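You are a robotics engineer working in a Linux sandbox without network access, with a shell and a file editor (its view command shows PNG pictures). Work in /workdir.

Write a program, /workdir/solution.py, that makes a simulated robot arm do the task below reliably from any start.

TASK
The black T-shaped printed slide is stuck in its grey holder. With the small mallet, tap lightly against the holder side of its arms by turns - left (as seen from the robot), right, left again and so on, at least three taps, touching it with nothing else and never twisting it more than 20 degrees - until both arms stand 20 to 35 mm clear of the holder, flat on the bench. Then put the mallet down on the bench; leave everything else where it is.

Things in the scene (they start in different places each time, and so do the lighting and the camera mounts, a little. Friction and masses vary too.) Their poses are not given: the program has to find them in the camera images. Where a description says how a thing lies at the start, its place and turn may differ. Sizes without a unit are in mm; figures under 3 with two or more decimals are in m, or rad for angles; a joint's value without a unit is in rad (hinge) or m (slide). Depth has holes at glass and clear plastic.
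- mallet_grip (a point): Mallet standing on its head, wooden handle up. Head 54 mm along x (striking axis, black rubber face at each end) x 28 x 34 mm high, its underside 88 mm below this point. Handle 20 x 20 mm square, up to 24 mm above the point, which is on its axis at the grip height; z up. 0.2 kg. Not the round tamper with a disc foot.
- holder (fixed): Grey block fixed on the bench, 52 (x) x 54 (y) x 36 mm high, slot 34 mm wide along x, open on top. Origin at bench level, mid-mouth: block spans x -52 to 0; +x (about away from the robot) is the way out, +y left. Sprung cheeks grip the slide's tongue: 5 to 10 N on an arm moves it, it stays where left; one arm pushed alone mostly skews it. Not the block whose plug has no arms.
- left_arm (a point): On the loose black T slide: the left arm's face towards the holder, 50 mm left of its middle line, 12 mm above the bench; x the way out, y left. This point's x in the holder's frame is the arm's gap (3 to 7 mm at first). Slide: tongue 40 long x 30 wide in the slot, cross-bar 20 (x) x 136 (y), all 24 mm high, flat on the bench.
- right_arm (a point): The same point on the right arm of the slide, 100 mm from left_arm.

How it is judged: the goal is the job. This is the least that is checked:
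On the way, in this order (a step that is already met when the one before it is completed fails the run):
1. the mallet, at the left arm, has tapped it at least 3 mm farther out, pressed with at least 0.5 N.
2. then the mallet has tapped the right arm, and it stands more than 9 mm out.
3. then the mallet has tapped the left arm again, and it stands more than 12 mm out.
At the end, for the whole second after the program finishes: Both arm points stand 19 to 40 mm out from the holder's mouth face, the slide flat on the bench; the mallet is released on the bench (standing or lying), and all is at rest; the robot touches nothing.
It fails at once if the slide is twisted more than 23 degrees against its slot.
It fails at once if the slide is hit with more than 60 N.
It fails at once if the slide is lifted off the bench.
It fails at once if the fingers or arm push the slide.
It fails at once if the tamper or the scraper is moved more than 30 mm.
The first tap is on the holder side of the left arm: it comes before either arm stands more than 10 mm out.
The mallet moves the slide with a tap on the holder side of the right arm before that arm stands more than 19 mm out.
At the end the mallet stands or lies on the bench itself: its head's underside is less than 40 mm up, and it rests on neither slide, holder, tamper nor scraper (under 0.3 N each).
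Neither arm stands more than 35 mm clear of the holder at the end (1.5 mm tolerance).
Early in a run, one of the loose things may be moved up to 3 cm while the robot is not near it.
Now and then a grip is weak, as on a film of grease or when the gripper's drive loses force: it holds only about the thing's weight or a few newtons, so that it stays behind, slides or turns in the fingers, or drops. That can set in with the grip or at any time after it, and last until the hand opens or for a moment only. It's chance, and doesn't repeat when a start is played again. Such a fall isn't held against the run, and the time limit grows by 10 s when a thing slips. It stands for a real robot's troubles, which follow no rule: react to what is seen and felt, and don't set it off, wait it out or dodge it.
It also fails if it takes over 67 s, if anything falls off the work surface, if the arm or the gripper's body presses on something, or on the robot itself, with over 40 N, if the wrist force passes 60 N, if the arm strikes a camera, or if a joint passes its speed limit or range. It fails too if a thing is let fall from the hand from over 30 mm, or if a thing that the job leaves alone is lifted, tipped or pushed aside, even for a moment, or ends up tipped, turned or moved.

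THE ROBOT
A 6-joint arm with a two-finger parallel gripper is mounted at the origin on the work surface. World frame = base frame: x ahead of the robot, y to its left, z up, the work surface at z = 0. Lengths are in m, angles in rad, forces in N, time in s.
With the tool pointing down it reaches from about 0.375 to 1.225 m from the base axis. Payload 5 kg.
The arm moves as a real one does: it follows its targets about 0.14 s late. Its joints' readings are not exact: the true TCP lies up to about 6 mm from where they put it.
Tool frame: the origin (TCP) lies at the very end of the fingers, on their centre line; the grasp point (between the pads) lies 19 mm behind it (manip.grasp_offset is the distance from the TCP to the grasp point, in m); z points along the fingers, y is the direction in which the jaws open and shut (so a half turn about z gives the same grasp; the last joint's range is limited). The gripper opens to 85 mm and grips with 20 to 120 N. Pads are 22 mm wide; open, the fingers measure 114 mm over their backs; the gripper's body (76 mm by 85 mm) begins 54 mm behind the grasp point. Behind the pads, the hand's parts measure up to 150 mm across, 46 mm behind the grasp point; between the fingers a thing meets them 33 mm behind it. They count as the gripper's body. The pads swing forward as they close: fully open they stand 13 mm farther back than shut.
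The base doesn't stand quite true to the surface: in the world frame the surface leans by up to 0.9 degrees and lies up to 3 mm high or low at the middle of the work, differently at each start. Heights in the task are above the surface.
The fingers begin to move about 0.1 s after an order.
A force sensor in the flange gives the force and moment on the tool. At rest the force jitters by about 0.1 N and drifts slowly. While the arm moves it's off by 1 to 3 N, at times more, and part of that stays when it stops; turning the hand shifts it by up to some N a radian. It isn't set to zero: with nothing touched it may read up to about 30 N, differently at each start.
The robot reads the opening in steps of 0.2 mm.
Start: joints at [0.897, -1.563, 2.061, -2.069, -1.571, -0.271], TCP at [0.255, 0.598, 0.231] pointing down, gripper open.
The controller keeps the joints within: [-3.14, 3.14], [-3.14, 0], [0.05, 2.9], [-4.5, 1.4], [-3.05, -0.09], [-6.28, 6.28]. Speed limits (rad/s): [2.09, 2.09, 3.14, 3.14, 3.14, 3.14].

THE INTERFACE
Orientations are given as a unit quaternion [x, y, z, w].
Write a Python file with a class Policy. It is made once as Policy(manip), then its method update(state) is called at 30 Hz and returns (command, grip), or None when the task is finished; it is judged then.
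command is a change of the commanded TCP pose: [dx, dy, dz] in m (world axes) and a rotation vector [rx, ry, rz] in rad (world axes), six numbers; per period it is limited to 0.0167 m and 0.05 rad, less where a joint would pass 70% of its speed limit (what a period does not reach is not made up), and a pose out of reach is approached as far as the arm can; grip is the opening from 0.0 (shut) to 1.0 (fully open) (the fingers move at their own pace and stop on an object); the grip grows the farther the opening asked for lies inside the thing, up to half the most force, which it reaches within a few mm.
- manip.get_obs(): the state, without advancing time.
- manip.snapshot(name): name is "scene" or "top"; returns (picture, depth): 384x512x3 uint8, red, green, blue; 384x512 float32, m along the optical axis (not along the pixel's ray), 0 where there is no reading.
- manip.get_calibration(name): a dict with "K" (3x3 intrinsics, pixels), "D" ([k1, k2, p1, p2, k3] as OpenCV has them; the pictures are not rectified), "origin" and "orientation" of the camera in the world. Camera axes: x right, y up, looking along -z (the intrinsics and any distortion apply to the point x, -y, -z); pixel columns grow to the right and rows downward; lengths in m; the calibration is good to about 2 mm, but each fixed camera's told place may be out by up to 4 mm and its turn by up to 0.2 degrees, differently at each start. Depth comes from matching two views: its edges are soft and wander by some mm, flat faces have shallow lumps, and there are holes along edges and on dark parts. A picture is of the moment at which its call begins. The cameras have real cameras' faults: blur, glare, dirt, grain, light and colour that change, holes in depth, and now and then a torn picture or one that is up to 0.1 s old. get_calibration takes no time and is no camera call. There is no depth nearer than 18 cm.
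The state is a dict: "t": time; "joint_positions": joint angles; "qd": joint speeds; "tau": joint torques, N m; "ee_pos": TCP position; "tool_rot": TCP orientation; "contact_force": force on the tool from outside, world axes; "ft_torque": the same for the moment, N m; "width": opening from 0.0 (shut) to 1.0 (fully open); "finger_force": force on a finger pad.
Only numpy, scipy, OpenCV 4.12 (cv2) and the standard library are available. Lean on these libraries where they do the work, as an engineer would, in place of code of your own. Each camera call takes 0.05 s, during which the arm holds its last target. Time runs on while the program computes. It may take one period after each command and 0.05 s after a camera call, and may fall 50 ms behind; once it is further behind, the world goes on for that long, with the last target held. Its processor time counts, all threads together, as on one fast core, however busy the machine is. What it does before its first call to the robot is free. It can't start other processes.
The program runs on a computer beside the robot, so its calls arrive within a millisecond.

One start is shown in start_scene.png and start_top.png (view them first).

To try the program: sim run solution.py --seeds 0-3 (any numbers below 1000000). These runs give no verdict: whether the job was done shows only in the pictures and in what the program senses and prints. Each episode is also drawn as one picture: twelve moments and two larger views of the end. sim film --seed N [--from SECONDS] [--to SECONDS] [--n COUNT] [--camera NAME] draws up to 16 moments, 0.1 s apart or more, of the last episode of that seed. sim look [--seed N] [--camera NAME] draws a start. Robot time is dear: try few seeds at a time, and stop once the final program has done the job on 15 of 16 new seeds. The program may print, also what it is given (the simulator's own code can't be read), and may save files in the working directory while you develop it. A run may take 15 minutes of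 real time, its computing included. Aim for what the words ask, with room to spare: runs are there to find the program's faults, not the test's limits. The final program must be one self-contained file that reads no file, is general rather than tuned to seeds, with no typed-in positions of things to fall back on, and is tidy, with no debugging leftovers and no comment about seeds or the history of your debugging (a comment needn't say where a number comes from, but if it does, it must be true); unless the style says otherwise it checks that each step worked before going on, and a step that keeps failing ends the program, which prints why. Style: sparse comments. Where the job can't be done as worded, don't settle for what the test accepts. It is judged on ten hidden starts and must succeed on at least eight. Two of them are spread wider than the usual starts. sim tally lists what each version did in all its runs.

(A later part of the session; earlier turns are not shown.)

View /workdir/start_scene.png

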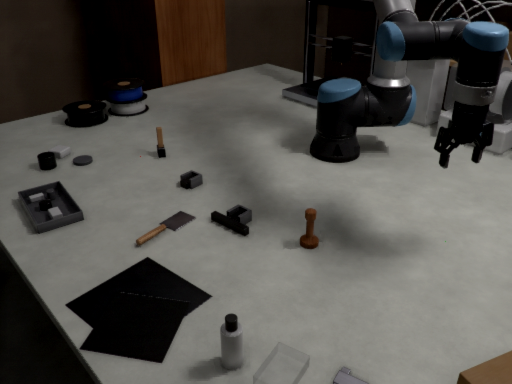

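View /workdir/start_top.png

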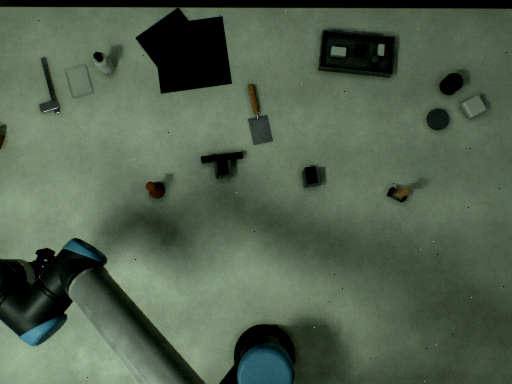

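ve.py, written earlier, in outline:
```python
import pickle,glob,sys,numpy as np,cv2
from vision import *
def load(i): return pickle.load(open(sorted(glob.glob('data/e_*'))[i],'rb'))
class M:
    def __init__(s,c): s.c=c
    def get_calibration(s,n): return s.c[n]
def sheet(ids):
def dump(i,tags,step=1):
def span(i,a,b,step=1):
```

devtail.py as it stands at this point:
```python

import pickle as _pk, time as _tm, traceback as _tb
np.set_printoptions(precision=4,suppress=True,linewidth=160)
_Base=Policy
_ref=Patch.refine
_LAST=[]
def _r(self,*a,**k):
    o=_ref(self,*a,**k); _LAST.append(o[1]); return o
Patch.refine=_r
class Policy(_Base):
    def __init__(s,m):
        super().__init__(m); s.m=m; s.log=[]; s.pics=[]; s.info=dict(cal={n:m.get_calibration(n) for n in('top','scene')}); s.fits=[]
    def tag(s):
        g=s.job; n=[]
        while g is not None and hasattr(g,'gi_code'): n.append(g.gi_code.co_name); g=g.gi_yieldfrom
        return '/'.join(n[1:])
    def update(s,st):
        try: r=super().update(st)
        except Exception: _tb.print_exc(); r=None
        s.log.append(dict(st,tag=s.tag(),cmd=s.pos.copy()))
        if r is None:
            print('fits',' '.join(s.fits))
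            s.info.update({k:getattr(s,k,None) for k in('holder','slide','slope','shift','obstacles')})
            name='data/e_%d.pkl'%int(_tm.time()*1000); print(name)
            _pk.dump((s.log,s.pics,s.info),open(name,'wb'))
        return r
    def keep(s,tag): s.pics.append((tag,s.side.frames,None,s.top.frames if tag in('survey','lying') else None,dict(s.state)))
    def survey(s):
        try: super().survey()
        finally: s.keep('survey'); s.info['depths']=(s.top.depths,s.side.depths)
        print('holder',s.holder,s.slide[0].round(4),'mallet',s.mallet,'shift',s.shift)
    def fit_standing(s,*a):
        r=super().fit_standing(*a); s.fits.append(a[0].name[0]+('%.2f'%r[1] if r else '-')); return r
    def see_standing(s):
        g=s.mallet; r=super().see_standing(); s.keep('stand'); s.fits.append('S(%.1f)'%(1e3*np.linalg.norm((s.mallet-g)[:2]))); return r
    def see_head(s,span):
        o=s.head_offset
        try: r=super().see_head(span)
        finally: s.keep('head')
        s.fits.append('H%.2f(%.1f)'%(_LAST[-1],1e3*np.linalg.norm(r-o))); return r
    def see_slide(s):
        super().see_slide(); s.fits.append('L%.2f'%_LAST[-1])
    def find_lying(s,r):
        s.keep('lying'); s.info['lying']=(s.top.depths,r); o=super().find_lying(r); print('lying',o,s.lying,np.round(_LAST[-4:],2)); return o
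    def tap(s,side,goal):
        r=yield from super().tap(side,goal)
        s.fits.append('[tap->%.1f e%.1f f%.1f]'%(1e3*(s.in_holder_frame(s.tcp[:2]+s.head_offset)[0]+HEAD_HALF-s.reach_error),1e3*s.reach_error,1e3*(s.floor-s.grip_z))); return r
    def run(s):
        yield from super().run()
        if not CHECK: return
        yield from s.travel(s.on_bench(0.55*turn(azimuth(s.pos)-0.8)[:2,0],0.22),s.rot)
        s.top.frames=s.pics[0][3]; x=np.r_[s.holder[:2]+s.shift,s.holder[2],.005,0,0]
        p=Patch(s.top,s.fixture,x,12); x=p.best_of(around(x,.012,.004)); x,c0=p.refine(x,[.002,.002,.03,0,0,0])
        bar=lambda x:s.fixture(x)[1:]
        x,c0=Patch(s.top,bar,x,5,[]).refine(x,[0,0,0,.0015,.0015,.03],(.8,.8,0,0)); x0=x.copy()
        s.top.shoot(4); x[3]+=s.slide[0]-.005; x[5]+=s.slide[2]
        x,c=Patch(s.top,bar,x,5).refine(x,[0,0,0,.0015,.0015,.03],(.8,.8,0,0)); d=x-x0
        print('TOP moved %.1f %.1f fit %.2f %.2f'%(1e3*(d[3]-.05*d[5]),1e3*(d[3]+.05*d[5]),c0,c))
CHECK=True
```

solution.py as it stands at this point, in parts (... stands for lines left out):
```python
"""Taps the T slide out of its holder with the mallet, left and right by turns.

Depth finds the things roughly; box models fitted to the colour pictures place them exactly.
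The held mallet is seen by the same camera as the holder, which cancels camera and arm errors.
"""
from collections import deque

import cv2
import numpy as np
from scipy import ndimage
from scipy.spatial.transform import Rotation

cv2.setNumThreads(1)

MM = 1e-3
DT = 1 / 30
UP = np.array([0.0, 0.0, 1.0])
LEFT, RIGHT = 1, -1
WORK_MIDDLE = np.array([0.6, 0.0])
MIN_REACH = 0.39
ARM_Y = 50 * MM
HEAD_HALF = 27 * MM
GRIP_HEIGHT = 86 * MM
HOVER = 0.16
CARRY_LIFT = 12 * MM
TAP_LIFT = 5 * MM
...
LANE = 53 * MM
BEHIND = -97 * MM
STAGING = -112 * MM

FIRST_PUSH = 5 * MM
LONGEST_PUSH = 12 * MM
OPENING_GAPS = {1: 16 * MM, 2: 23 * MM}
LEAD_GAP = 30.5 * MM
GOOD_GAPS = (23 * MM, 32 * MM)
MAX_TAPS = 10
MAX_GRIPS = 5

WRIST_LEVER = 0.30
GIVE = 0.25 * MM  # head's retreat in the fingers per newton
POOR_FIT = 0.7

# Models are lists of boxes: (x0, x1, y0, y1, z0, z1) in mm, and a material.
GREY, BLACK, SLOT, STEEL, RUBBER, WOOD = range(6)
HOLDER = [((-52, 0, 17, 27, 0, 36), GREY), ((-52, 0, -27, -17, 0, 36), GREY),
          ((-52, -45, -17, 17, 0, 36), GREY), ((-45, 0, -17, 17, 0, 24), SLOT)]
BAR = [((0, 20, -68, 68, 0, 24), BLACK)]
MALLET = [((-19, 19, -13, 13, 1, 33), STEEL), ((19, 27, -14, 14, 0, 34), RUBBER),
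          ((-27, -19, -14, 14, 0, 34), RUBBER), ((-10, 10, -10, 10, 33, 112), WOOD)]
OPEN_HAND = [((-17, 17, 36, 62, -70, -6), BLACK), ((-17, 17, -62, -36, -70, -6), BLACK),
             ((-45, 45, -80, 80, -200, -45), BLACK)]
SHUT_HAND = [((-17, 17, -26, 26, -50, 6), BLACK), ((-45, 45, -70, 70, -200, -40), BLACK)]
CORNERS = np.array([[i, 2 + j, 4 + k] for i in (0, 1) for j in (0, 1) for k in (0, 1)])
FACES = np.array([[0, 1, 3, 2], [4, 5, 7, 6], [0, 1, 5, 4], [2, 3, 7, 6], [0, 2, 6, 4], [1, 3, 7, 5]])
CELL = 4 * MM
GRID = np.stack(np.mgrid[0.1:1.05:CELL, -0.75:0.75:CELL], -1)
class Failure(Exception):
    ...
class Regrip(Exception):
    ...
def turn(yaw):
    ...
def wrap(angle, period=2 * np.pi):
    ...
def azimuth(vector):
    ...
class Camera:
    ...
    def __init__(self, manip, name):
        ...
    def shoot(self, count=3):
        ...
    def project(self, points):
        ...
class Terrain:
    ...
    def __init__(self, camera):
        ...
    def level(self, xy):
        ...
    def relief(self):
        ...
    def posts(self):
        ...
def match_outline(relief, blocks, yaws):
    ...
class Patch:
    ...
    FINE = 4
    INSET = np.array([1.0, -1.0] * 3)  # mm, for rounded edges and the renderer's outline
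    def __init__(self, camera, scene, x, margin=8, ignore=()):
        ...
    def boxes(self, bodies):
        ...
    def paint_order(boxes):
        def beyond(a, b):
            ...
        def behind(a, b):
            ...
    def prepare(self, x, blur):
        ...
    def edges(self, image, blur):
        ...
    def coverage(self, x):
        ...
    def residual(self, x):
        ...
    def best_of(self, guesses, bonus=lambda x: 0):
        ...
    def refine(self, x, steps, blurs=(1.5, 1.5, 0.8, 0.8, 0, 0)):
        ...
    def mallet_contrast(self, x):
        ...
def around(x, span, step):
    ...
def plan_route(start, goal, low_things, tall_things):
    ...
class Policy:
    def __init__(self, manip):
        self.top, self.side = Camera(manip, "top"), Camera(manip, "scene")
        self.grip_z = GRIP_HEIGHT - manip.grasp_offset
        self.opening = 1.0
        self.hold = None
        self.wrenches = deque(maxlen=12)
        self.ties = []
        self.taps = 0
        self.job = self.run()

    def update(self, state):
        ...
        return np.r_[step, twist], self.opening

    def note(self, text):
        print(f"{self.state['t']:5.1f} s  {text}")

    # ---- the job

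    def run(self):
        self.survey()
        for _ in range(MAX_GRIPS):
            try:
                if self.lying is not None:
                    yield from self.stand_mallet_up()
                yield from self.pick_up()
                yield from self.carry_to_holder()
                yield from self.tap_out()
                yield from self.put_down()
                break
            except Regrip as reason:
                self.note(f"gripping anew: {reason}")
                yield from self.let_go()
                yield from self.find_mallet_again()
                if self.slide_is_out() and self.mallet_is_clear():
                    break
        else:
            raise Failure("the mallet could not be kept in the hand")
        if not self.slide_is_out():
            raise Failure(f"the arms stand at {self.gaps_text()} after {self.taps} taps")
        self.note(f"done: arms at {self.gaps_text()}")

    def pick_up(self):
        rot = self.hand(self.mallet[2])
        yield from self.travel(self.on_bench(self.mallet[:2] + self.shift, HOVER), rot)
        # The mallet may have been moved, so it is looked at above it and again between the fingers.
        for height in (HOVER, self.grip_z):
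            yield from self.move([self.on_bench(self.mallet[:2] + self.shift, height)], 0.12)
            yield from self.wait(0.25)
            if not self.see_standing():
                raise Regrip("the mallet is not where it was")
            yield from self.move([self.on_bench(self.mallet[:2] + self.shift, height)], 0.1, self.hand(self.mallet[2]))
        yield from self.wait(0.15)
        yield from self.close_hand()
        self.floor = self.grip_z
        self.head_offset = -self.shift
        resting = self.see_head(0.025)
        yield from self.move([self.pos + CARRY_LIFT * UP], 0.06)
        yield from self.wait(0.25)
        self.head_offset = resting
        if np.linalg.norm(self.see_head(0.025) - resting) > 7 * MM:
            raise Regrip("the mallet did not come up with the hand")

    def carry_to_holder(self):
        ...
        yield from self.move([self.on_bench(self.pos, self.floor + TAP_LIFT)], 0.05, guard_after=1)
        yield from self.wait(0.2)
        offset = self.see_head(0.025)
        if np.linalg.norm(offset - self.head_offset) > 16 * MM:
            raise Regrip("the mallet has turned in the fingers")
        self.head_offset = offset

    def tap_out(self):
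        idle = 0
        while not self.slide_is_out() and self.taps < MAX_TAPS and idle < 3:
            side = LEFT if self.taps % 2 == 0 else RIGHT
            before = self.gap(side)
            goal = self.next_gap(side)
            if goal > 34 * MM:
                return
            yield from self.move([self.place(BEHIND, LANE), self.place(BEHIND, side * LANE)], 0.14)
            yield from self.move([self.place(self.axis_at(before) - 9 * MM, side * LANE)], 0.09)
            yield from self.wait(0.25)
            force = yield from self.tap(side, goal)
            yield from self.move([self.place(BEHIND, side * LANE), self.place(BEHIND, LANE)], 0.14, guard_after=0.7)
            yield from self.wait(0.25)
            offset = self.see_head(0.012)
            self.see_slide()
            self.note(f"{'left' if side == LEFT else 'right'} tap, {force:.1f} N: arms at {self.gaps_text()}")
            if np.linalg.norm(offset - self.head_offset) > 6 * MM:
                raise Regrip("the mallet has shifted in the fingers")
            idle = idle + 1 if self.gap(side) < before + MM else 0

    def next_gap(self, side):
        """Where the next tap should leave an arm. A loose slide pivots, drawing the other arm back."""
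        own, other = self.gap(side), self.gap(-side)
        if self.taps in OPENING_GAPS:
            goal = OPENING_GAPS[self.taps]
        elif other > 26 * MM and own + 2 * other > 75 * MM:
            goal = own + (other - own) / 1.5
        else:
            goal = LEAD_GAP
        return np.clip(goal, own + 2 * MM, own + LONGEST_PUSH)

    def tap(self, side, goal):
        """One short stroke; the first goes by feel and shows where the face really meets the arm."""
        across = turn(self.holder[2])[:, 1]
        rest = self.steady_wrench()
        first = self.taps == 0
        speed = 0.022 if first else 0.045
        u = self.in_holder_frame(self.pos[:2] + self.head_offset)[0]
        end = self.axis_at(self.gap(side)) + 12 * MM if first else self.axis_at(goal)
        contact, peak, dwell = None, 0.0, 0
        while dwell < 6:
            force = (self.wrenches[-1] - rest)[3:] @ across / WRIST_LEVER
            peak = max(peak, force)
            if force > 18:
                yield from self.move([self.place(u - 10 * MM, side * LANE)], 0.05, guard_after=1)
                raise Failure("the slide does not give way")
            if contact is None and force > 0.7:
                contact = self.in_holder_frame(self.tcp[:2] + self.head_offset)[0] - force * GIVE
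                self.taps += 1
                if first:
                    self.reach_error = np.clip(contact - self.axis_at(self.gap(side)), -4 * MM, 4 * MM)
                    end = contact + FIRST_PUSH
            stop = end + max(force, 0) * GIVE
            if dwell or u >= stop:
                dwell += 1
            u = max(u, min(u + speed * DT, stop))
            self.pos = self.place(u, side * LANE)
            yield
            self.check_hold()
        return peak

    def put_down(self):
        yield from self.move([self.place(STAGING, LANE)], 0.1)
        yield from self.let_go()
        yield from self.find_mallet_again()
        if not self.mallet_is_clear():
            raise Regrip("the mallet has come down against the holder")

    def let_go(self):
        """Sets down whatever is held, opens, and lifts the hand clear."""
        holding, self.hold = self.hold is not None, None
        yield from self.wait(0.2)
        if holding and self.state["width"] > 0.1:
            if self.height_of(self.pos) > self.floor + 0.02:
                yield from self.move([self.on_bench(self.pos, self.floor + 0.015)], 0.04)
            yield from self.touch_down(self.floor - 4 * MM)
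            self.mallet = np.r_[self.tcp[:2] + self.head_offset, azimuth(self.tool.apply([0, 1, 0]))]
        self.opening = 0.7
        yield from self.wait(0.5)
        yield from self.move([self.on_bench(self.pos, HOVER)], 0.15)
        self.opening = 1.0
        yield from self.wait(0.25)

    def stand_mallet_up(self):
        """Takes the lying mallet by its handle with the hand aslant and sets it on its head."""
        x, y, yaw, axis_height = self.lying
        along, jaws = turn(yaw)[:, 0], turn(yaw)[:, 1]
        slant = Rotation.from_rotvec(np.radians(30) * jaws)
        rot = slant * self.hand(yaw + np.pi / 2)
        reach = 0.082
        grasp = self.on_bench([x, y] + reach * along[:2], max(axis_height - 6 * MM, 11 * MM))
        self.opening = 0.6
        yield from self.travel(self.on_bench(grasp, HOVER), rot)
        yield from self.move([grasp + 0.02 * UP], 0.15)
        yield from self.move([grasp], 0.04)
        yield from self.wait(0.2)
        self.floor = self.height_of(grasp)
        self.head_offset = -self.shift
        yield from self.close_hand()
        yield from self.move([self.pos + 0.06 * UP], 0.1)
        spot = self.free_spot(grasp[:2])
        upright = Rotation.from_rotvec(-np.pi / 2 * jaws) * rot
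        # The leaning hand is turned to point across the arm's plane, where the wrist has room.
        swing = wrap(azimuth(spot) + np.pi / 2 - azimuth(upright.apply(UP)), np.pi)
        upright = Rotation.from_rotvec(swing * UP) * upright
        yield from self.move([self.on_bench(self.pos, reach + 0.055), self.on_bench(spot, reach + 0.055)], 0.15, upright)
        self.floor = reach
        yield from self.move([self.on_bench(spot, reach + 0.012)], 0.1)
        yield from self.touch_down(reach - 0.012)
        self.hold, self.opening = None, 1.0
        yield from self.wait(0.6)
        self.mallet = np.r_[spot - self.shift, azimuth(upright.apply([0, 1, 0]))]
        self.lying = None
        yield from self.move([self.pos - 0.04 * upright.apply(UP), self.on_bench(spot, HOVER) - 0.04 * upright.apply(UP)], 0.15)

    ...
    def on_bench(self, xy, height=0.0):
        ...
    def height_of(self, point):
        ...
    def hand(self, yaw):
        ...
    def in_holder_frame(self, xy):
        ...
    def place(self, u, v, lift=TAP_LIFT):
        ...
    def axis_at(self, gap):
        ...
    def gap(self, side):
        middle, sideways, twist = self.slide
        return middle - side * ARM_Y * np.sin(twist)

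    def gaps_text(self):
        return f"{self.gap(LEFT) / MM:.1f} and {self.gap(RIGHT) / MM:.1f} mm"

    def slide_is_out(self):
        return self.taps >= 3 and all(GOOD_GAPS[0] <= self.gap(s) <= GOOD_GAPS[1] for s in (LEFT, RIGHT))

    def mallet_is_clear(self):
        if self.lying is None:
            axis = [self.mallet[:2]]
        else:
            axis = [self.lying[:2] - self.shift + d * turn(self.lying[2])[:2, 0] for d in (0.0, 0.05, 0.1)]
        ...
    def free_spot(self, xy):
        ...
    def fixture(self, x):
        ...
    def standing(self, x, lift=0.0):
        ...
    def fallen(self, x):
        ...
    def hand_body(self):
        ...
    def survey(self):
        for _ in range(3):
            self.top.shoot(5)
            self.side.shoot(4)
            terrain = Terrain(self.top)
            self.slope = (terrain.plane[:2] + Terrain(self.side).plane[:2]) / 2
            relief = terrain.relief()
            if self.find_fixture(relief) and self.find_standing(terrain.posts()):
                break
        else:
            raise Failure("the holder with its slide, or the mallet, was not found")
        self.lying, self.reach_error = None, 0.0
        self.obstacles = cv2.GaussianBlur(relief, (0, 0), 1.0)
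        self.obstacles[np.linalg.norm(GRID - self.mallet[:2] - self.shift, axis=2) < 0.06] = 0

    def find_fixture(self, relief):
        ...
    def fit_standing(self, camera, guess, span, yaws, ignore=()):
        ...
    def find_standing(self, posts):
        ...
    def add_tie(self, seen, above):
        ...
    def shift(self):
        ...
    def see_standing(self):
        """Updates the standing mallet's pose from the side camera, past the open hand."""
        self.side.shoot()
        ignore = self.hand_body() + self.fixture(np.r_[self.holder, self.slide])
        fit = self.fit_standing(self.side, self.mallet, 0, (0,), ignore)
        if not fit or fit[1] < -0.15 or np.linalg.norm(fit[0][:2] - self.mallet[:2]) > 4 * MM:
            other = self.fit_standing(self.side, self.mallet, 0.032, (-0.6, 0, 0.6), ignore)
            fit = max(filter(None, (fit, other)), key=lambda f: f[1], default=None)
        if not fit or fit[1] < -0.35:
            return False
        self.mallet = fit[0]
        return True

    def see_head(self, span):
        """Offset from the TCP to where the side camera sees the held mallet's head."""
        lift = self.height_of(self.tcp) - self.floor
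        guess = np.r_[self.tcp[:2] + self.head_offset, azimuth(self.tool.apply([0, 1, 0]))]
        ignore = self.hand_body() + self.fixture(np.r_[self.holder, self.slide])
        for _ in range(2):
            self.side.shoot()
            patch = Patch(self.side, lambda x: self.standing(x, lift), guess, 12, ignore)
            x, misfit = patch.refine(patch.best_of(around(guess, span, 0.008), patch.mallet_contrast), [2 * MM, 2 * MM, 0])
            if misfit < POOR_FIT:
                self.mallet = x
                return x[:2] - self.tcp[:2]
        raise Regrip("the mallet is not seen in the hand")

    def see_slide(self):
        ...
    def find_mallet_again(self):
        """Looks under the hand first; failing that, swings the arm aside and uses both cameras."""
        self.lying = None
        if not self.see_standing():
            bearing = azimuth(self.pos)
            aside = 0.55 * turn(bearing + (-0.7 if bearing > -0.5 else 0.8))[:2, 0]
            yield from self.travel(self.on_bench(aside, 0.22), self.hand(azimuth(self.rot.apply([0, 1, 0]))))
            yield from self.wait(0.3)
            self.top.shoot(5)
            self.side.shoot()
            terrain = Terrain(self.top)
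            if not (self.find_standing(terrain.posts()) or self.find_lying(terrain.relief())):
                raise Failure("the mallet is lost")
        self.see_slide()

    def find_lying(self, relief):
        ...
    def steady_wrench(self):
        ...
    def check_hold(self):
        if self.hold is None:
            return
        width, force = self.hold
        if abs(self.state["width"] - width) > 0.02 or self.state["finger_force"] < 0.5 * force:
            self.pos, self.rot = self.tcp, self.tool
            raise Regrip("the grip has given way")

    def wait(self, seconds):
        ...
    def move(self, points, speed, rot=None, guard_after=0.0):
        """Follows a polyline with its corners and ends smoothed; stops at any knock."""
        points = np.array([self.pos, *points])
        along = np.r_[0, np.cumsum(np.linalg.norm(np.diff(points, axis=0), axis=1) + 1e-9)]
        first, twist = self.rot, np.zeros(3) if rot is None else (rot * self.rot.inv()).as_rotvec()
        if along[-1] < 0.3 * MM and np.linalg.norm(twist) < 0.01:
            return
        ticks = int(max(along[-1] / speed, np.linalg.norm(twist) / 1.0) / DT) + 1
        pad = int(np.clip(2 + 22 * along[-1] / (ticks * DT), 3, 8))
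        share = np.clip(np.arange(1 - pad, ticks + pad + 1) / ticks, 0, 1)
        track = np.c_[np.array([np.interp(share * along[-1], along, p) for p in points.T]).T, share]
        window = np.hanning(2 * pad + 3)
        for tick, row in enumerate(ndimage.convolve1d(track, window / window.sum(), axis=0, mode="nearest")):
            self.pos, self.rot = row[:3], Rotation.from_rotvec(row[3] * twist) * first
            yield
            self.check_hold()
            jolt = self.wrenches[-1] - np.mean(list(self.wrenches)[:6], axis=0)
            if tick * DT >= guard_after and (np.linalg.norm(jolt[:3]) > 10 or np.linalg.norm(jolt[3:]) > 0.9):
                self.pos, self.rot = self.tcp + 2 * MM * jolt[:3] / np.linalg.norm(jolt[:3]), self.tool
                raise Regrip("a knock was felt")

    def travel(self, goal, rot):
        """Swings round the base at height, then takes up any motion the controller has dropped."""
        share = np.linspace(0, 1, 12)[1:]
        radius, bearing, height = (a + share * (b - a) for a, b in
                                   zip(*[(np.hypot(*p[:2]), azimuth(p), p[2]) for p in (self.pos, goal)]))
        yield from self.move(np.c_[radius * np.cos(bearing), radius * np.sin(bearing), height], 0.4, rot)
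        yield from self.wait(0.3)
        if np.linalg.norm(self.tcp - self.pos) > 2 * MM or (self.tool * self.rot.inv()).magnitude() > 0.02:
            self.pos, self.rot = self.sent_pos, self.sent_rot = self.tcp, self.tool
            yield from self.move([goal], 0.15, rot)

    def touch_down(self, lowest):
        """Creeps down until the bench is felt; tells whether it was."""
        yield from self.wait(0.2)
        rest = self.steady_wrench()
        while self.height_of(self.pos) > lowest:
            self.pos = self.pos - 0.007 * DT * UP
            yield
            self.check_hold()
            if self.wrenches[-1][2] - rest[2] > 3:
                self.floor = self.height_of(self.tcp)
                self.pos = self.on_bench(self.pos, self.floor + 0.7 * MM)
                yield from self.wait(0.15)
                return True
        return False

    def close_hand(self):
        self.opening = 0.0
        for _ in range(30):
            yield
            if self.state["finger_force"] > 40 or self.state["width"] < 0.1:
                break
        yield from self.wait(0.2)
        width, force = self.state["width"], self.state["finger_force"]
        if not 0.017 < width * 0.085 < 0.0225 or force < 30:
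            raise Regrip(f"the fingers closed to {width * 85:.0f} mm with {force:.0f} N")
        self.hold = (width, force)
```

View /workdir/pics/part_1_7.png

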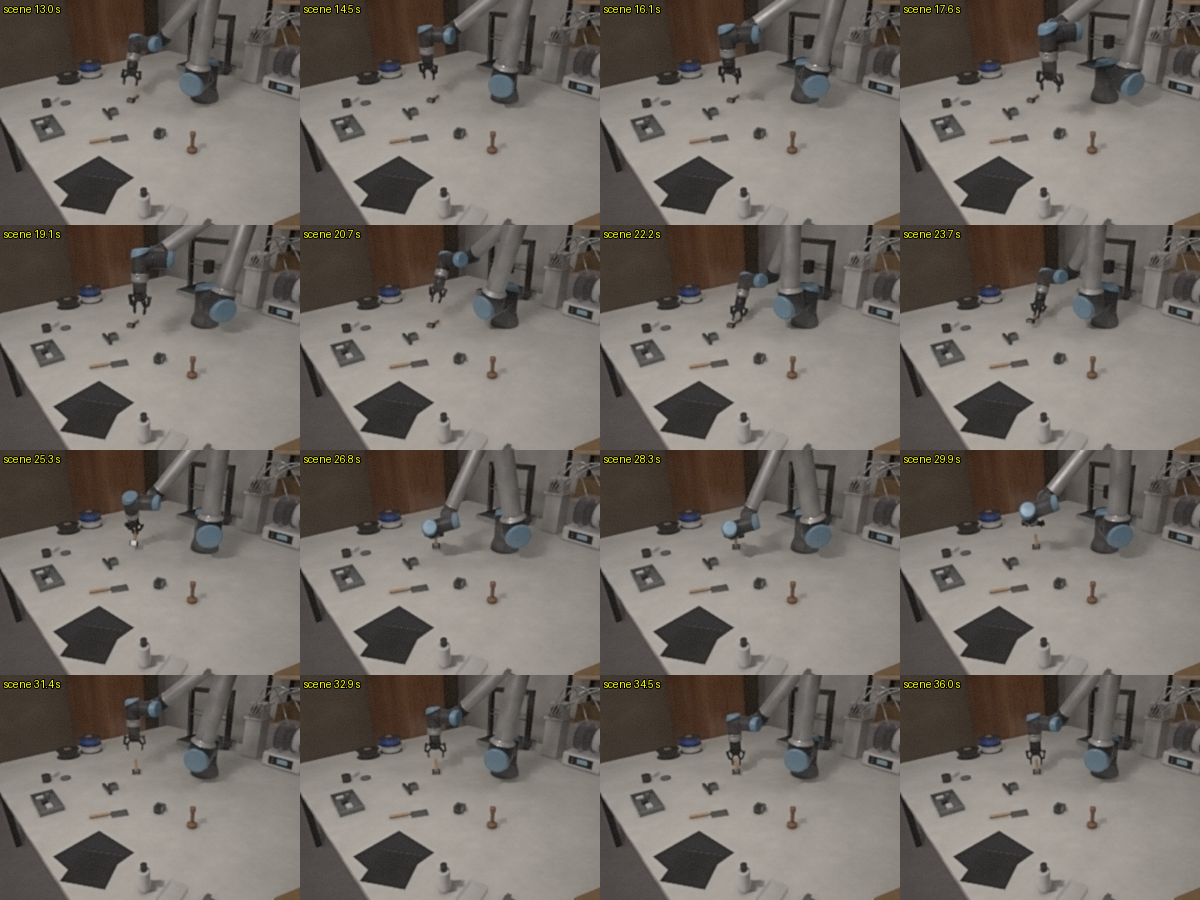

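```bash
cd /workdir; python3 - <<'E'
s=open('solution.py').read()
def rep(a,b):
    global s
    assert a in s,a
    s=s.replace(a,b)
a=s.index("    def run(self):"); b=s.index("    def pick_up")
s=s[:a]+'''    def run(self):
        self.survey()
        try:
            yield from self.work()
        except Failure:
            if self.hold is not None:
                with suppress(Regrip):
                    yield from self.let_go()
            raise
        if self.taps < 3 or not self.gaps_within(WANTED_GAPS):
            raise Failure(f"the arms stand at {self.gaps_text()} after {self.taps} taps")
        self.note(f"done: arms at {self.gaps_text()}")

    def work(self):
        for attempt in range(MAX_GRIPS):
            try:
                if attempt:
                    yield from self.let_go()
                    yield from self.find_mallet_again()
                    self.count_tap(finished=False)
                    if self.slide_is_out() and self.mallet_is_clear():
                        return
                if self.lying is not None:
                    yield from self.stand_mallet_up()
                yield from self.pick_up()
                yield from self.carry_to_holder()
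                yield from self.tap_out()
                yield from self.put_down()
                return
            except Regrip as reason:
                self.note(f"starting the grip anew: {reason}")
        raise Failure("the mallet could not be kept in the hand")

'''+s[b:]
rep("from collections import deque\n","from collections import deque\nfrom contextlib import suppress\n")
rep("GOOD_GAPS = (23 * MM, 32 * MM)\n","GOOD_GAPS = (23.5 * MM, 31.5 * MM)\nWANTED_GAPS = (20 * MM, 35 * MM)\n")
rep("MAX_GRIPS = 5","MAX_GRIPS = 6")
rep('''    def slide_is_out(self):
        return self.taps >= 3 and all(GOOD_GAPS[0] <= self.gap(s) <= GOOD_GAPS[1] for s in (LEFT, RIGHT))
''','''    def gaps_within(self, limits):
        return all(limits[0] <= self.gap(side) <= limits[1] for side in (LEFT, RIGHT))

    def slide_is_out(self):
        return self.taps >= 3 and self.gaps_within(GOOD_GAPS)
''')
a=s.index("    def tap_out(self):"); b=s.index("    def put_down")
s=s[:a]+'''    def tap_out(self):
        misses = 0
        while not self.slide_is_out() and self.taps < MAX_TAPS:
            side = self.side_in_turn()
            goal = self.next_gap(side)
            if goal > WANTED_GAPS[1] - MM:
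                return
            yield from self.move([self.place(BEHIND, LANE), self.place(BEHIND, side * LANE)], 0.14)
            yield from self.move([self.place(self.axis_at(self.gap(side)) - 9 * MM, side * LANE)], 0.09)
            yield from self.wait(0.2)
            force = yield from self.tap(side, goal)
            yield from self.move([self.place(BEHIND, side * LANE), self.place(BEHIND, LANE)], 0.14, guard_after=0.7)
            yield from self.wait(0.2)
            shifted = np.linalg.norm(self.see_head(0.012) - self.head_offset) > 6 * MM
            self.see_slide()
            self.note(f"{'left' if side == LEFT else 'right'} tap, {force:.1f} N: arms at {self.gaps_text()}")
            misses = 0 if self.count_tap(finished=force > TOUCH and not shifted) else misses + 1
            if shifted:
                raise Regrip("the mallet has shifted in the fingers")
            if misses == 2:
                raise Regrip("the taps do not move the slide")

    def side_in_turn(self):
        return LEFT if self.taps % 2 == 0 else RIGHT

    def count_tap(self, finished):
        """Passes the turn to the other arm if the last stroke did its work."""
        if self.gap_before is None:
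            return False
        moved = self.gap(self.side_in_turn()) - self.gap_before
        worked = moved > 2.5 * MM or (finished and self.taps > 0)
        self.taps += int(worked)
        self.gap_before = None
        return worked

    def next_gap(self, side):
        """Where the next tap should leave an arm. A loose slide pivots, drawing the other arm back."""
        own, other = self.gap(side), self.gap(-side)
        if self.taps == 0:
            goal = self.start_gap + FIRST_PUSH
        elif self.taps in OPENING_GAPS:
            goal = max(OPENING_GAPS[self.taps], own + 5 * MM)
        elif other > 26 * MM and own + 2 * other > 75 * MM:
            goal = own + (other - own) / 1.5
        else:
            goal = LEAD_GAP
        return np.clip(goal, own + 2.5 * MM, own + LONGEST_PUSH)

    def tap(self, side, goal):
        """One short stroke; returns its peak force. The first finds by feel where the arm is."""
        across = turn(self.holder[2])[:, 1]
        rest = self.steady_wrench()
        self.gap_before = self.gap(side)
        feeling = self.taps == 0
        speed = 0.022 if feeling else 0.045
        u = self.in_holder_frame(self.pos[:2] + self.head_offset)[0]
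        peak, dwell = 0.0, 0
        while dwell < 6:
            force = max((self.wrenches[-1] - rest)[3:] @ across / WRIST_LEVER, 0)
            peak = max(peak, force)
            if force > 20:
                yield from self.move([self.place(u - 12 * MM, side * LANE)], 0.05, guard_after=1)
                raise Regrip("the stroke met something hard")
            if feeling and force > TOUCH:
                feeling = False
                contact = self.in_holder_frame(self.tcp[:2] + self.head_offset)[0] - force * GIVE
                self.reach_error = np.clip(contact + HEAD_HALF - self.gap_before, -6 * MM, 6 * MM)
            stop = self.axis_at(goal) + force * GIVE + (6 * MM if feeling else 0)
            if dwell or u >= stop:
                dwell += 1
            u = max(u, min(u + speed * DT, stop))
            self.pos = self.place(u, side * LANE)
            yield
            self.check_hold()
        return peak

'''+s[b:]
rep("GIVE = 0.25","TOUCH = 0.7\nGIVE = 0.25")
rep("        self.lying, self.reach_error = None, 0.0\n","        self.start_gap = self.slide[0]\n")
rep("        self.taps = 0\n","        self.lying = None\n        self.taps, self.gap_before, self.reach_error = 0, None, 0.0\n")
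rep('''        holding, self.hold = self.hold is not None, None
        yield from self.wait(0.2)
        if holding and self.state["width"] > 0.1:
''','''        holding, self.hold = self.hold is not None, None
        yield from self.settle()
        if holding and self.state["width"] > 0.1:
''')
rep('''            self.pos, self.rot = self.tcp, self.tool
            raise Regrip("the grip has''','''            self.pos = self.tcp
            raise Regrip("the grip has''')
rep('< 0.5 * force:','< 0.75 * force:')
rep('''            if tick * DT >= guard_after and (np.linalg.norm(jolt[:3]) > 10 or np.linalg.norm(jolt[3:]) > 0.9):
                self.pos, self.rot = self.tcp + 2 * MM * jolt[:3] / np.linalg.norm(jolt[:3]), self.tool
''','''            if tick * DT >= guard_after and (np.linalg.norm(jolt[:3]) > 10 or np.linalg.norm(jolt[3:]) > knock):
                self.pos = self.tcp + 2 * MM * jolt[:3] / np.linalg.norm(jolt[:3])
''')
rep('''        window = np.hanning(2 * pad + 3)
''','''        window = np.hanning(2 * pad + 3)
        knock = 0.9 if np.hypot(*twist[:2]) < 0.1 else 2.0  # leaning the hand loads the wrist too
''')
a=s.index("    def travel"); b=s.index("    def touch_down")
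s=s[:a]+'''    def settle(self):
        """Waits for the arm to stop; tells whether it got where it was sent, else adopts where it is."""
        for _ in range(20):
            yield
            if np.abs(self.state["qd"]).max() < 0.015 and np.linalg.norm(self.pos - self.sent_pos) < 0.1 * MM:
                break
        if np.linalg.norm(self.tcp - self.pos) < 2 * MM and (self.tool * self.rot.inv()).magnitude() < 0.02:
            return True
        self.pos, self.rot = self.sent_pos, self.sent_rot = self.tcp, self.tool
        return False

    def travel(self, goal, rot):
        """Swings round the base at height."""
        start, end = (np.array([np.hypot(*p[:2]), azimuth(p), p[2]]) for p in (self.pos, goal))
        radius, bearing, height = np.linspace(start, end, 12)[1:].T
        yield from self.move(np.c_[radius * np.cos(bearing), radius * np.sin(bearing), height], 0.4, rot)
        if not (yield from self.settle()):
            yield from self.move([goal], 0.15, rot)

'''+s[b:]
rep('''            yield from self.move([self.on_bench(self.mallet[:2] + self.shift, height)], 0.12)
            yield from self.wait(0.25)
''','''            yield from self.move([self.on_bench(self.mallet[:2] + self.shift, height)], 0.14)
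            yield from self.settle()
''')
rep('''        if not fit or fit[1] < -0.35:
            return False
        self.mallet = fit[0]
        return True
''','''        if not fit or fit[1] < -0.35 or not self.handle_is_up(fit[0]):
            return False
        self.mallet = fit[0]
        return True

    def handle_is_up(self, xy):
        """A handle lying away from the side camera looks upright, but is farther off."""
        point = self.on_bench(xy, 0.085)
        u, v = np.rint(self.side.project(point[None])[0]).astype(int)
        depths = self.side.depths[:, v - 3:v + 4, u - 3:u + 4]
        depths = depths[depths > 0]
        return depths.size < 5 or np.percentile(depths, 20) < (point - self.side.origin) @ self.side.R[:, 2] + 0.06
''')
rep('''        yield from self.close_hand()
        self.floor = self.grip_z
''','''        self.floor = self.grip_z
        yield from self.close_hand()
''')
rep('''        if not self.see_standing():
            bearing''','''        if self.missed or not self.see_standing():
            self.missed = False
            bearing''')
rep("        self.lying = None\n        self.taps,","        self.lying, self.missed = None, False\n        self.taps,")
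rep('''        if not 0.017 < width''','''        self.missed = width < 0.1
        if not 0.017 < width''')
rep("            yield from self.wait(0.3)\n            self.top.shoot(5)","            self.top.shoot(5)")
rep("""        self.opening = 1.0
        yield from self.wait(0.25)

    def stand""","""        self.opening = 1.0
        yield from self.settle()

    def stand""")
open('solution.py','w').write(s)
s=open('devtail.py').read()
s=s.replace("    def see_head(s","""    def handle_is_up(s,xy):
        point = s.on_bench(xy, 0.085); u, v = np.rint(s.side.project(point[None])[0]).astype(int); d = s.side.depths[:, v - 3:v + 4, u - 3:u + 4]; d=d[d>0]
        s.fits.append('d%d:%.0f'%(d.size,1e3*(np.percentile(d,20)-(point - s.side.origin) @ s.side.R[:, 2]) if d.size else 0)); return super().handle_is_up(xy)
    def see_head(s""").replace("for k in('holder'","for k in('ties','head_offset','holder'").replace("return '/'.join(n[1:])","return '/'.join(n[3:])").replace("CHECK=True","CHECK=False")
open('devtail.py','w').write(s)
E
cat solution.py devtail.py topple.py > dev.py; sim run dev.py --seeds 4-6
```

```text
seed 4: ran (63.23 s, 3.15 s of it while the program computed)
  peaks (forces smoothed over 0.04 s; joint_speed as a share of its limit): {'wrist_N': 11.14, 'joint_speed': 0.46}
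  printed:
    holder [ 0.5864  0.0833 -0.295 ] 0.0054 mallet [0.4317 0.3579 1.3935] shift [0.0041 0.0032]
     12.0 s  starting the grip anew: toppled by the harness
    lying True [0.42   0.2441 1.6364 0.014 ] [0.34 0.79 0.84 0.84]
     40.9 s  left tap, 4.3 N: arms at 9.3 and 9.5 mm
     46.0 s  right tap, 4.4 N: arms at 14.5 and 15.3 mm
     49.3 s  left tap, 3.8 N: arms at 22.8 and 18.5 mm
     54.7 s  right tap, 3.5 N: arms at 19.2 and 30.4 mm
     58.1 s  left tap, 1.2 N: arms at 26.4 and 27.6 mm
     61.6 s  done: arms at 26.4 and 27.5 mm
    fits s- s0.11 t0.14 s0.10 d145:-21 S(0.4) s- s0.07 d137:-17 S(20.1) H0.16(2.8) H0.16(0.4) s- s- S(0.0) s- L0.26 s0.14 s0.14 d98:-13 S(8.8) s0.09 d33:-75 S(0.2) H0.10(6.7) H0.12(0.5) H0.29(2.7) [tap->10.8 e-1.0 f-1.3] H0.28(0.3) L0.29 [tap->16.3 e-1.0 f-1.3] H0.29(1.5) L0.31 [tap->23.2 e-1.0 f-1.3] H0.28(1.8) L0.30 [tap->30.5 e-1.0 f-1.3] H0.29(0.5) L0.29 [tap->26.5 e-1.0 f-1.3] H0.28(0.5) L0.29 s-0.08 d123:-11 S(1.2) L0.27
    data/e_1799221876719.pkl
seed 5: stopped at 77.00 s: out of time (77.0 s, 3.13 s of it while the program computed)
  peaks (forces smoothed over 0.04 s; joint_speed as a share of its limit): {'wrist_N': 11.35, 'joint_speed': 0.6}
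  printed:
    holder [ 0.6008 -0.2076 -0.1527] 0.0065 mallet [ 0.4943 -0.4303  1.729 ] shift [-0.0017  0.0041]
     13.1 s  starting the grip anew: toppled by the harness
    lying True [ 0.4574 -0.3252  3.0014  0.014 ] [0.21 0.55 0.88 0.85]
     22.3 s  starting the grip anew: the grip has given way
    lying True [ 0.4578 -0.3227  2.9958  0.014 ] [0.23 0.57 0.88 0.86]
     44.3 s  starting the grip anew: the grip has given way
     58.7 s  left tap, 3.9 N: arms at 11.0 and 10.8 mm
     63.6 s  right tap, 3.8 N: arms at 14.7 and 14.8 mm
     66.9 s  left tap, 3.6 N: arms at 23.4 and 19.1 mm
     72.3 s  right tap, 3.3 N: arms at 16.8 and 30.9 mm
     75.7 s  left tap, 1.1 N: arms at 26.3 and 28.1 mm
seed 6: stopped at 8.05 s: the arm or the gripper's body pressed on something with over 40 N (8.05 s, 0.74 s of it while the program computed)
  peaks (forces smoothed over 0.04 s; joint_speed as a share of its limit): {'wrist_N': 9.03, 'joint_speed': 0.73}
  printed:
    holder [ 0.5546  0.1539 -0.0855] 0.0038 mallet [0.4052 0.3623 2.03  ] shift [-0.002  -0.0006]
      8.0 s  starting the grip anew: a knock was felt
seed 4 drawn, picture: /workdir/pics/film_31_4.png
seed 5 drawn, picture: /workdir/pics/film_31_5.png
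seed 6 drawn, picture: /workdir/pics/film_31_6.png
3 run
```

View /workdir/pics/film_31_6.png

```bash
cd /workdir; python3 -c "
from ve import *
from scipy.spatial.transform import Rotation as R
import glob
for i in (-2,-1):
  log=load(i)[0]; print(len(log))
  for l in log[::6]:
    z=R.from_quat(l['tool_rot']).apply([0,0,1])
    if z[2]>-.98 and (i==-1 and l['t']<34 or l['t']<10): print(round(l['t'],1),l['tag'],l['joint_positions'].round(2),round(np.degrees(np.arccos(-z[2]))),round(np.hypot(*(l['ee_pos']-.27*z)[:2]),3))
times(-1)"
```

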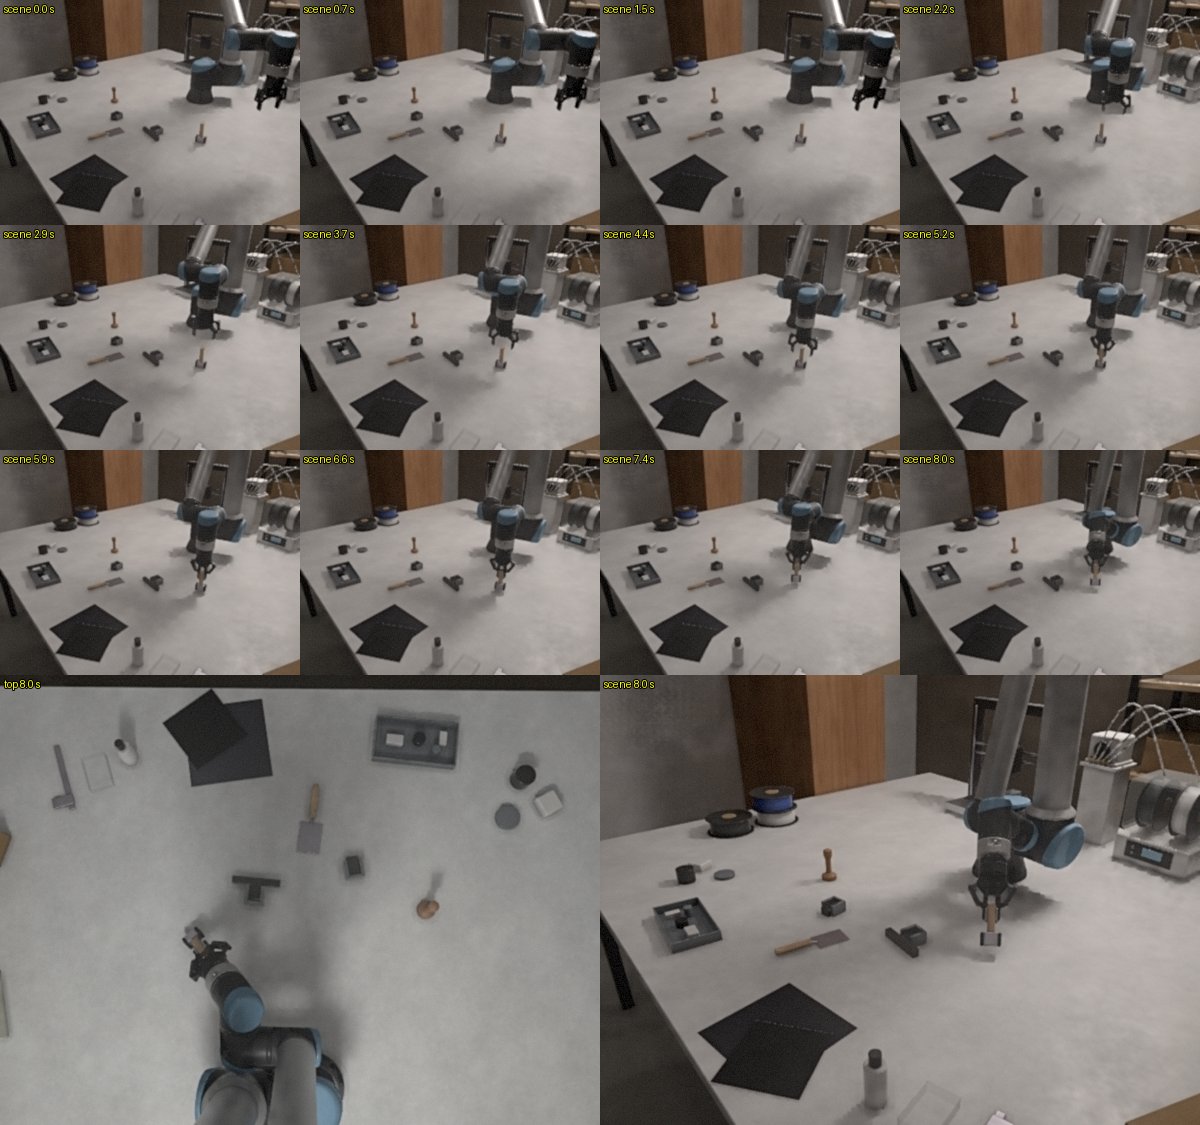

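```text
989
8.2 run/carry_to_holder/move [ 0.16 -1.78  2.7  -2.75 -1.38 -0.59] 18 0.381
8.4 run/carry_to_holder/move [ 0.05 -1.75  2.82 -3.04 -1.23 -0.65] 29 0.334
8.6 run/let_go/wait [-0.   -1.64  2.88 -3.28 -1.13 -0.67] 36 0.317
8.8 run/let_go/touch_down/wait [ 0.03 -1.67  2.85 -3.2  -1.17 -0.65] 34 0.329
9.0 run/let_go/touch_down [ 0.03 -1.67  2.85 -3.2  -1.17 -0.65] 34 0.33
9.2 run/let_go/touch_down [ 0.03 -1.67  2.85 -3.2  -1.17 -0.65] 34 0.33
9.4 run/let_go/touch_down [ 0.03 -1.66  2.85 -3.21 -1.17 -0.65] 34 0.33
9.6 run/let_go/touch_down [ 0.03 -1.65  2.85 -3.22 -1.17 -0.65] 34 0.33
9.8 run/let_go/wait [ 0.03 -1.64  2.85 -3.23 -1.17 -0.65] 34 0.33
1667
9.7 carry_to_holder/move [ 0.44 -1.53  2.39 -2.33 -1.89  1.82] 19 0.543
9.9 carry_to_holder/move [ 0.53 -1.45  2.34 -2.26 -2.07  1.95] 31 0.569
10.1 carry_to_holder/move [ 0.61 -1.37  2.3  -2.14 -2.23  2.1 ] 42 0.595
10.3 carry_to_holder/wait [ 0.65 -1.3   2.26 -2.03 -2.33  2.22] 50 0.612
10.5 carry_to_holder/wait [ 0.66 -1.29  2.25 -2.01 -2.35  2.24] 52 0.615
10.7 carry_to_holder/wait [ 0.66 -1.29  2.25 -2.01 -2.35  2.24] 52 0.615
10.9 carry_to_holder/move [ 0.66 -1.29  2.25 -2.01 -2.35  2.24] 52 0.615
11.1 carry_to_holder/move [ 0.64 -1.32  2.27 -2.05 -2.31  2.19] 49 0.609
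11.3 carry_to_holder/move [ 0.59 -1.42  2.3  -2.15 -2.18  2.05] 39 0.587
11.5 carry_to_holder/move [ 0.51 -1.52  2.34 -2.22 -2.02  1.91] 28 0.562
11.7 carry_to_holder/move [ 0.41 -1.61  2.36 -2.25 -1.85  1.79] 17 0.536
17.4 stand_mallet_up/travel/move [ 0.03 -1.69  2.27 -2.16 -1.8   1.46] 13 0.553
17.6 stand_mallet_up/travel/move [ 0.22 -1.64  2.25 -2.12 -1.9   1.69] 19 0.568
17.8 stand_mallet_up/travel/move [ 0.4  -1.59  2.22 -2.05 -1.97  1.92] 24 0.589
18.0 stand_mallet_up/travel/move [ 0.53 -1.54  2.19 -1.97 -2.01  2.09] 29 0.609
18.2 stand_mallet_up/travel/settle [ 0.57 -1.52  2.18 -1.94 -2.02  2.14] 30 0.616
18.4 stand_mallet_up/move [ 0.57 -1.52  2.18 -1.94 -2.02  2.15] 30 0.616
18.6 stand_mallet_up/move [ 0.57 -1.52  2.18 -1.95 -2.02  2.15] 30 0.616
18.8 stand_mallet_up/move [ 0.57 -1.49  2.2  -2.   -2.02  2.15] 30 0.616
19.0 stand_mallet_up/move [ 0.57 -1.45  2.22 -2.06 -2.02  2.15] 30 0.616
19.2 stand_mallet_up/move [ 0.57 -1.4   2.24 -2.13 -2.02  2.15] 30 0.616
19.4 stand_mallet_up/move [ 0.57 -1.36  2.26 -2.19 -2.02  2.15] 30 0.616
19.6 stand_mallet_up/move [ 0.57 -1.33  2.27 -2.22 -2.02  2.15] 30 0.616
19.8 stand_mallet_up/move [ 0.57 -1.33  2.27 -2.23 -2.02  2.15] 30 0.616
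20.0 stand_mallet_up/move [ 0.57 -1.32  2.27 -2.24 -2.02  2.15] 30 0.616
20.2 stand_mallet_up/move [ 0.57 -1.3   2.28 -2.26 -2.02  2.15] 30 0.616
20.4 stand_mallet_up/wait [ 0.57 -1.3   2.28 -2.27 -2.02  2.15] 30 0.616
20.6 stand_mallet_up/close_hand [ 0.57 -1.3   2.28 -2.27 -2.02  2.15] 30 0.616
20.8 stand_mallet_up/close_hand/wait [ 0.57 -1.3   2.28 -2.27 -2.02  2.15] 30 0.616
21.0 stand_mallet_up/move [ 0.57 -1.3   2.28 -2.27 -2.02  2.15] 30 0.616
21.2 stand_mallet_up/move [ 0.57 -1.3   2.28 -2.26 -2.02  2.15] 30 0.616
21.4 stand_mallet_up/move [ 0.57 -1.32  2.27 -2.24 -2.02  2.15] 30 0.616
21.6 stand_mallet_up/move [ 0.57 -1.35  2.26 -2.2  -2.02  2.15] 30 0.616
21.8 stand_mallet_up/move [ 0.57 -1.38  2.25 -2.16 -2.02  2.15] 30 0.616
22.0 stand_mallet_up/move [ 0.57 -1.4   2.25 -2.14 -2.02  2.15] 30 0.616
22.2 stand_mallet_up/move [ 0.54 -1.43  2.26 -2.17 -1.96  2.07] 26 0.606
22.4 stand_mallet_up/move [ 0.46 -1.49  2.3  -2.22 -1.81  1.9 ] 16 0.584
23.0 stand_mallet_up/move [ 0.18 -1.6   2.35 -2.13 -1.31  1.36] 18 0.545
23.2 stand_mallet_up/move [ 0.09 -1.59  2.34 -2.02 -1.16  1.17] 29 0.545
23.4 stand_mallet_up/move [ 0.01 -1.56  2.32 -1.88 -1.04  0.96] 39 0.552
23.6 stand_mallet_up/move [-0.04 -1.51  2.29 -1.71 -0.95  0.74] 50 0.563
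23.8 stand_mallet_up/move [-0.08 -1.44  2.25 -1.55 -0.89  0.54] 58 0.575
24.0 stand_mallet_up/move [-0.08 -1.43  2.24 -1.52 -0.88  0.51] 60 0.578
24.2 stand_mallet_up/move [-0.08 -1.4   2.25 -1.56 -0.88  0.5 ] 60 0.578
24.4 stand_mallet_up/move [-0.08 -1.37  2.26 -1.6  -0.88  0.5 ] 60 0.578
24.6 stand_mallet_up/touch_down/wait [-0.08 -1.36  2.27 -1.61 -0.88  0.5 ] 60 0.578
24.8 stand_mallet_up/touch_down [-0.08 -1.36  2.27 -1.61 -0.88  0.5 ] 60 0.578
25.0 stand_mallet_up/touch_down [-0.08 -1.36  2.27 -1.62 -0.88  0.5 ] 60 0.578
25.2 stand_mallet_up/touch_down [-0.08 -1.36  2.27 -1.62 -0.88  0.5 ] 60 0.578
25.4 stand_mallet_up/touch_down [-0.08 -1.35  2.27 -1.62 -0.88  0.5 ] 60 0.578
25.6 stand_mallet_up/touch_down [-0.08 -1.35  2.27 -1.63 -0.88  0.5 ] 60 0.578
25.8 stand_mallet_up/touch_down [-0.08 -1.35  2.27 -1.63 -0.88  0.5 ] 60 0.578
26.0 stand_mallet_up/touch_down [-0.08 -1.35  2.27 -1.63 -0.88  0.5 ] 60 0.578
26.2 stand_mallet_up/wait [-0.08 -1.35  2.27 -1.63 -0.88  0.5 ] 60 0.578
26.4 stand_mallet_up/wait [-0.08 -1.35  2.27 -1.63 -0.88  0.5 ] 60 0.578
26.6 stand_mallet_up/wait [-0.08 -1.35  2.27 -1.63 -0.88  0.5 ] 60 0.578
26.8 stand_mallet_up/move [-0.08 -1.35  2.27 -1.63 -0.88  0.5 ] 60 0.578
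27.0 stand_mallet_up/move [-0.08 -1.35  2.27 -1.63 -0.88  0.5 ] 60 0.578
27.2 stand_mallet_up/move [-0.1  -1.35  2.25 -1.59 -0.9   0.49] 60 0.585
27.4 stand_mallet_up/move [-0.12 -1.38  2.22 -1.53 -0.91  0.47] 60 0.592
27.6 stand_mallet_up/move [-0.12 -1.42  2.2  -1.47 -0.92  0.47] 60 0.593
27.8 stand_mallet_up/move [-0.12 -1.45  2.18 -1.41 -0.92  0.47] 60 0.593
28.0 pick_up/travel/move [-0.12 -1.47  2.17 -1.4  -0.92  0.47] 60 0.592
28.2 pick_up/travel/move [-0.1  -1.51  2.2  -1.5  -0.95  0.56] 54 0.585
28.4 pick_up/travel/move [-0.04 -1.59  2.23 -1.67 -1.03  0.71] 43 0.57
28.6 pick_up/travel/move [ 0.04 -1.65  2.27 -1.84 -1.14  0.87] 32 0.554
28.8 pick_up/travel/move [ 0.13 -1.69  2.3  -1.98 -1.27  1.01] 21 0.542
0.1 pick_up/travel/move; 3.0 pick_up/travel/settle; 3.2 pick_up/settle; 3.2 pick_up/move; 4.6 pick_up/settle; 4.8 pick_up/move; 5.8 pick_up/wait; 6.0 pick_up/close_hand; 6.5 pick_up/close_hand/wait; 6.7 pick_up/move; 7.3 pick_up/wait; 7.6 carry_to_holder/move; 10.2 carry_to_holder/wait; 10.8 carry_to_holder/move; 12.0 let_go/settle; 12.3 let_go/wait; 12.8 let_go/move; 13.2 let_go/settle; 13.4 find_mallet_again/travel/move; 15.4 find_mallet_again/travel/settle; 15.6 stand_mallet_up/travel/move; 18.1 stand_mallet_up/travel/settle; 18.3 stand_mallet_up/move; 20.2 stand_mallet_up/wait; 20.4 stand_mallet_up/close_hand; 20.8 stand_mallet_up/close_hand/wait; 21.0 stand_mallet_up/move; 24.4 stand_mallet_up/touch_down/wait; 24.6 stand_mallet_up/touch_down; 26.0 stand_mallet_up/touch_down/wait; 26.1 stand_mallet_up/wait; 26.8 stand_mallet_up/move; 27.9 pick_up/travel/move; 29.1 pick_up/travel/settle; 29.4 pick_up/settle; 29.4 pick_up/move; 31.3 pick_up/settle; 31.5 pick_up/move; 31.9 pick_up/wait; 32.0 pick_up/close_hand; 32.5 pick_up/close_hand/wait; 32.8 pick_up/move; 33.3 pick_up/wait; 33.6 carry_to_holder/carry_to_holder/move; 35.4 carry_to_holder/carry_to_holder/touch_down/wait; 35.5 carry_to_holder/carry_to_holder/touch_down; 36.7 carry_to_holder/carry_to_holder/touch_down/wait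; 36.9 carry_to_holder/carry_to_holder/move; 37.1 carry_to_holder/carry_to_holder/wait; 37.4 tap_out/move; 38.8 tap_out/wait; 39.0 tap_out/tap/tap; 39.9 tap_out/move; 40.7 tap_out/wait; 40.9 tap_out/move; 43.3 tap_out/wait; 43.5 tap_out/tap/tap; 44.1 tap_out/move; 45.8 tap_out/wait; 46.0 tap_out/move; 47.3 tap_out/wait; 47.5 tap_out/tap/tap; 48.1 tap_out/move; 49.1 tap_out/wait; 49.3 tap_out/move; 51.8 tap_out/wait; 52.0 tap_out/tap/tap; 52.7 tap_out/move; 54.5 tap_out/wait; 54.7 tap_out/move; 56.0 tap_out/wait; 56.2 tap_out/tap/tap; 56.9 tap_out/move; 57.9 tap_out/wait; 58.1 put_down/move; 58.7 put_down/let_go/settle; 58.8 put_down/let_go/touch_down/wait; 59.0 put_down/let_go/touch_down; 59.9 put_down/let_go/touch_down/wait; 60.0 put_down/let_go/wait; 60.5 put_down/let_go/move; 61.5 put_down/let_go/settle; 61.6 ;
```

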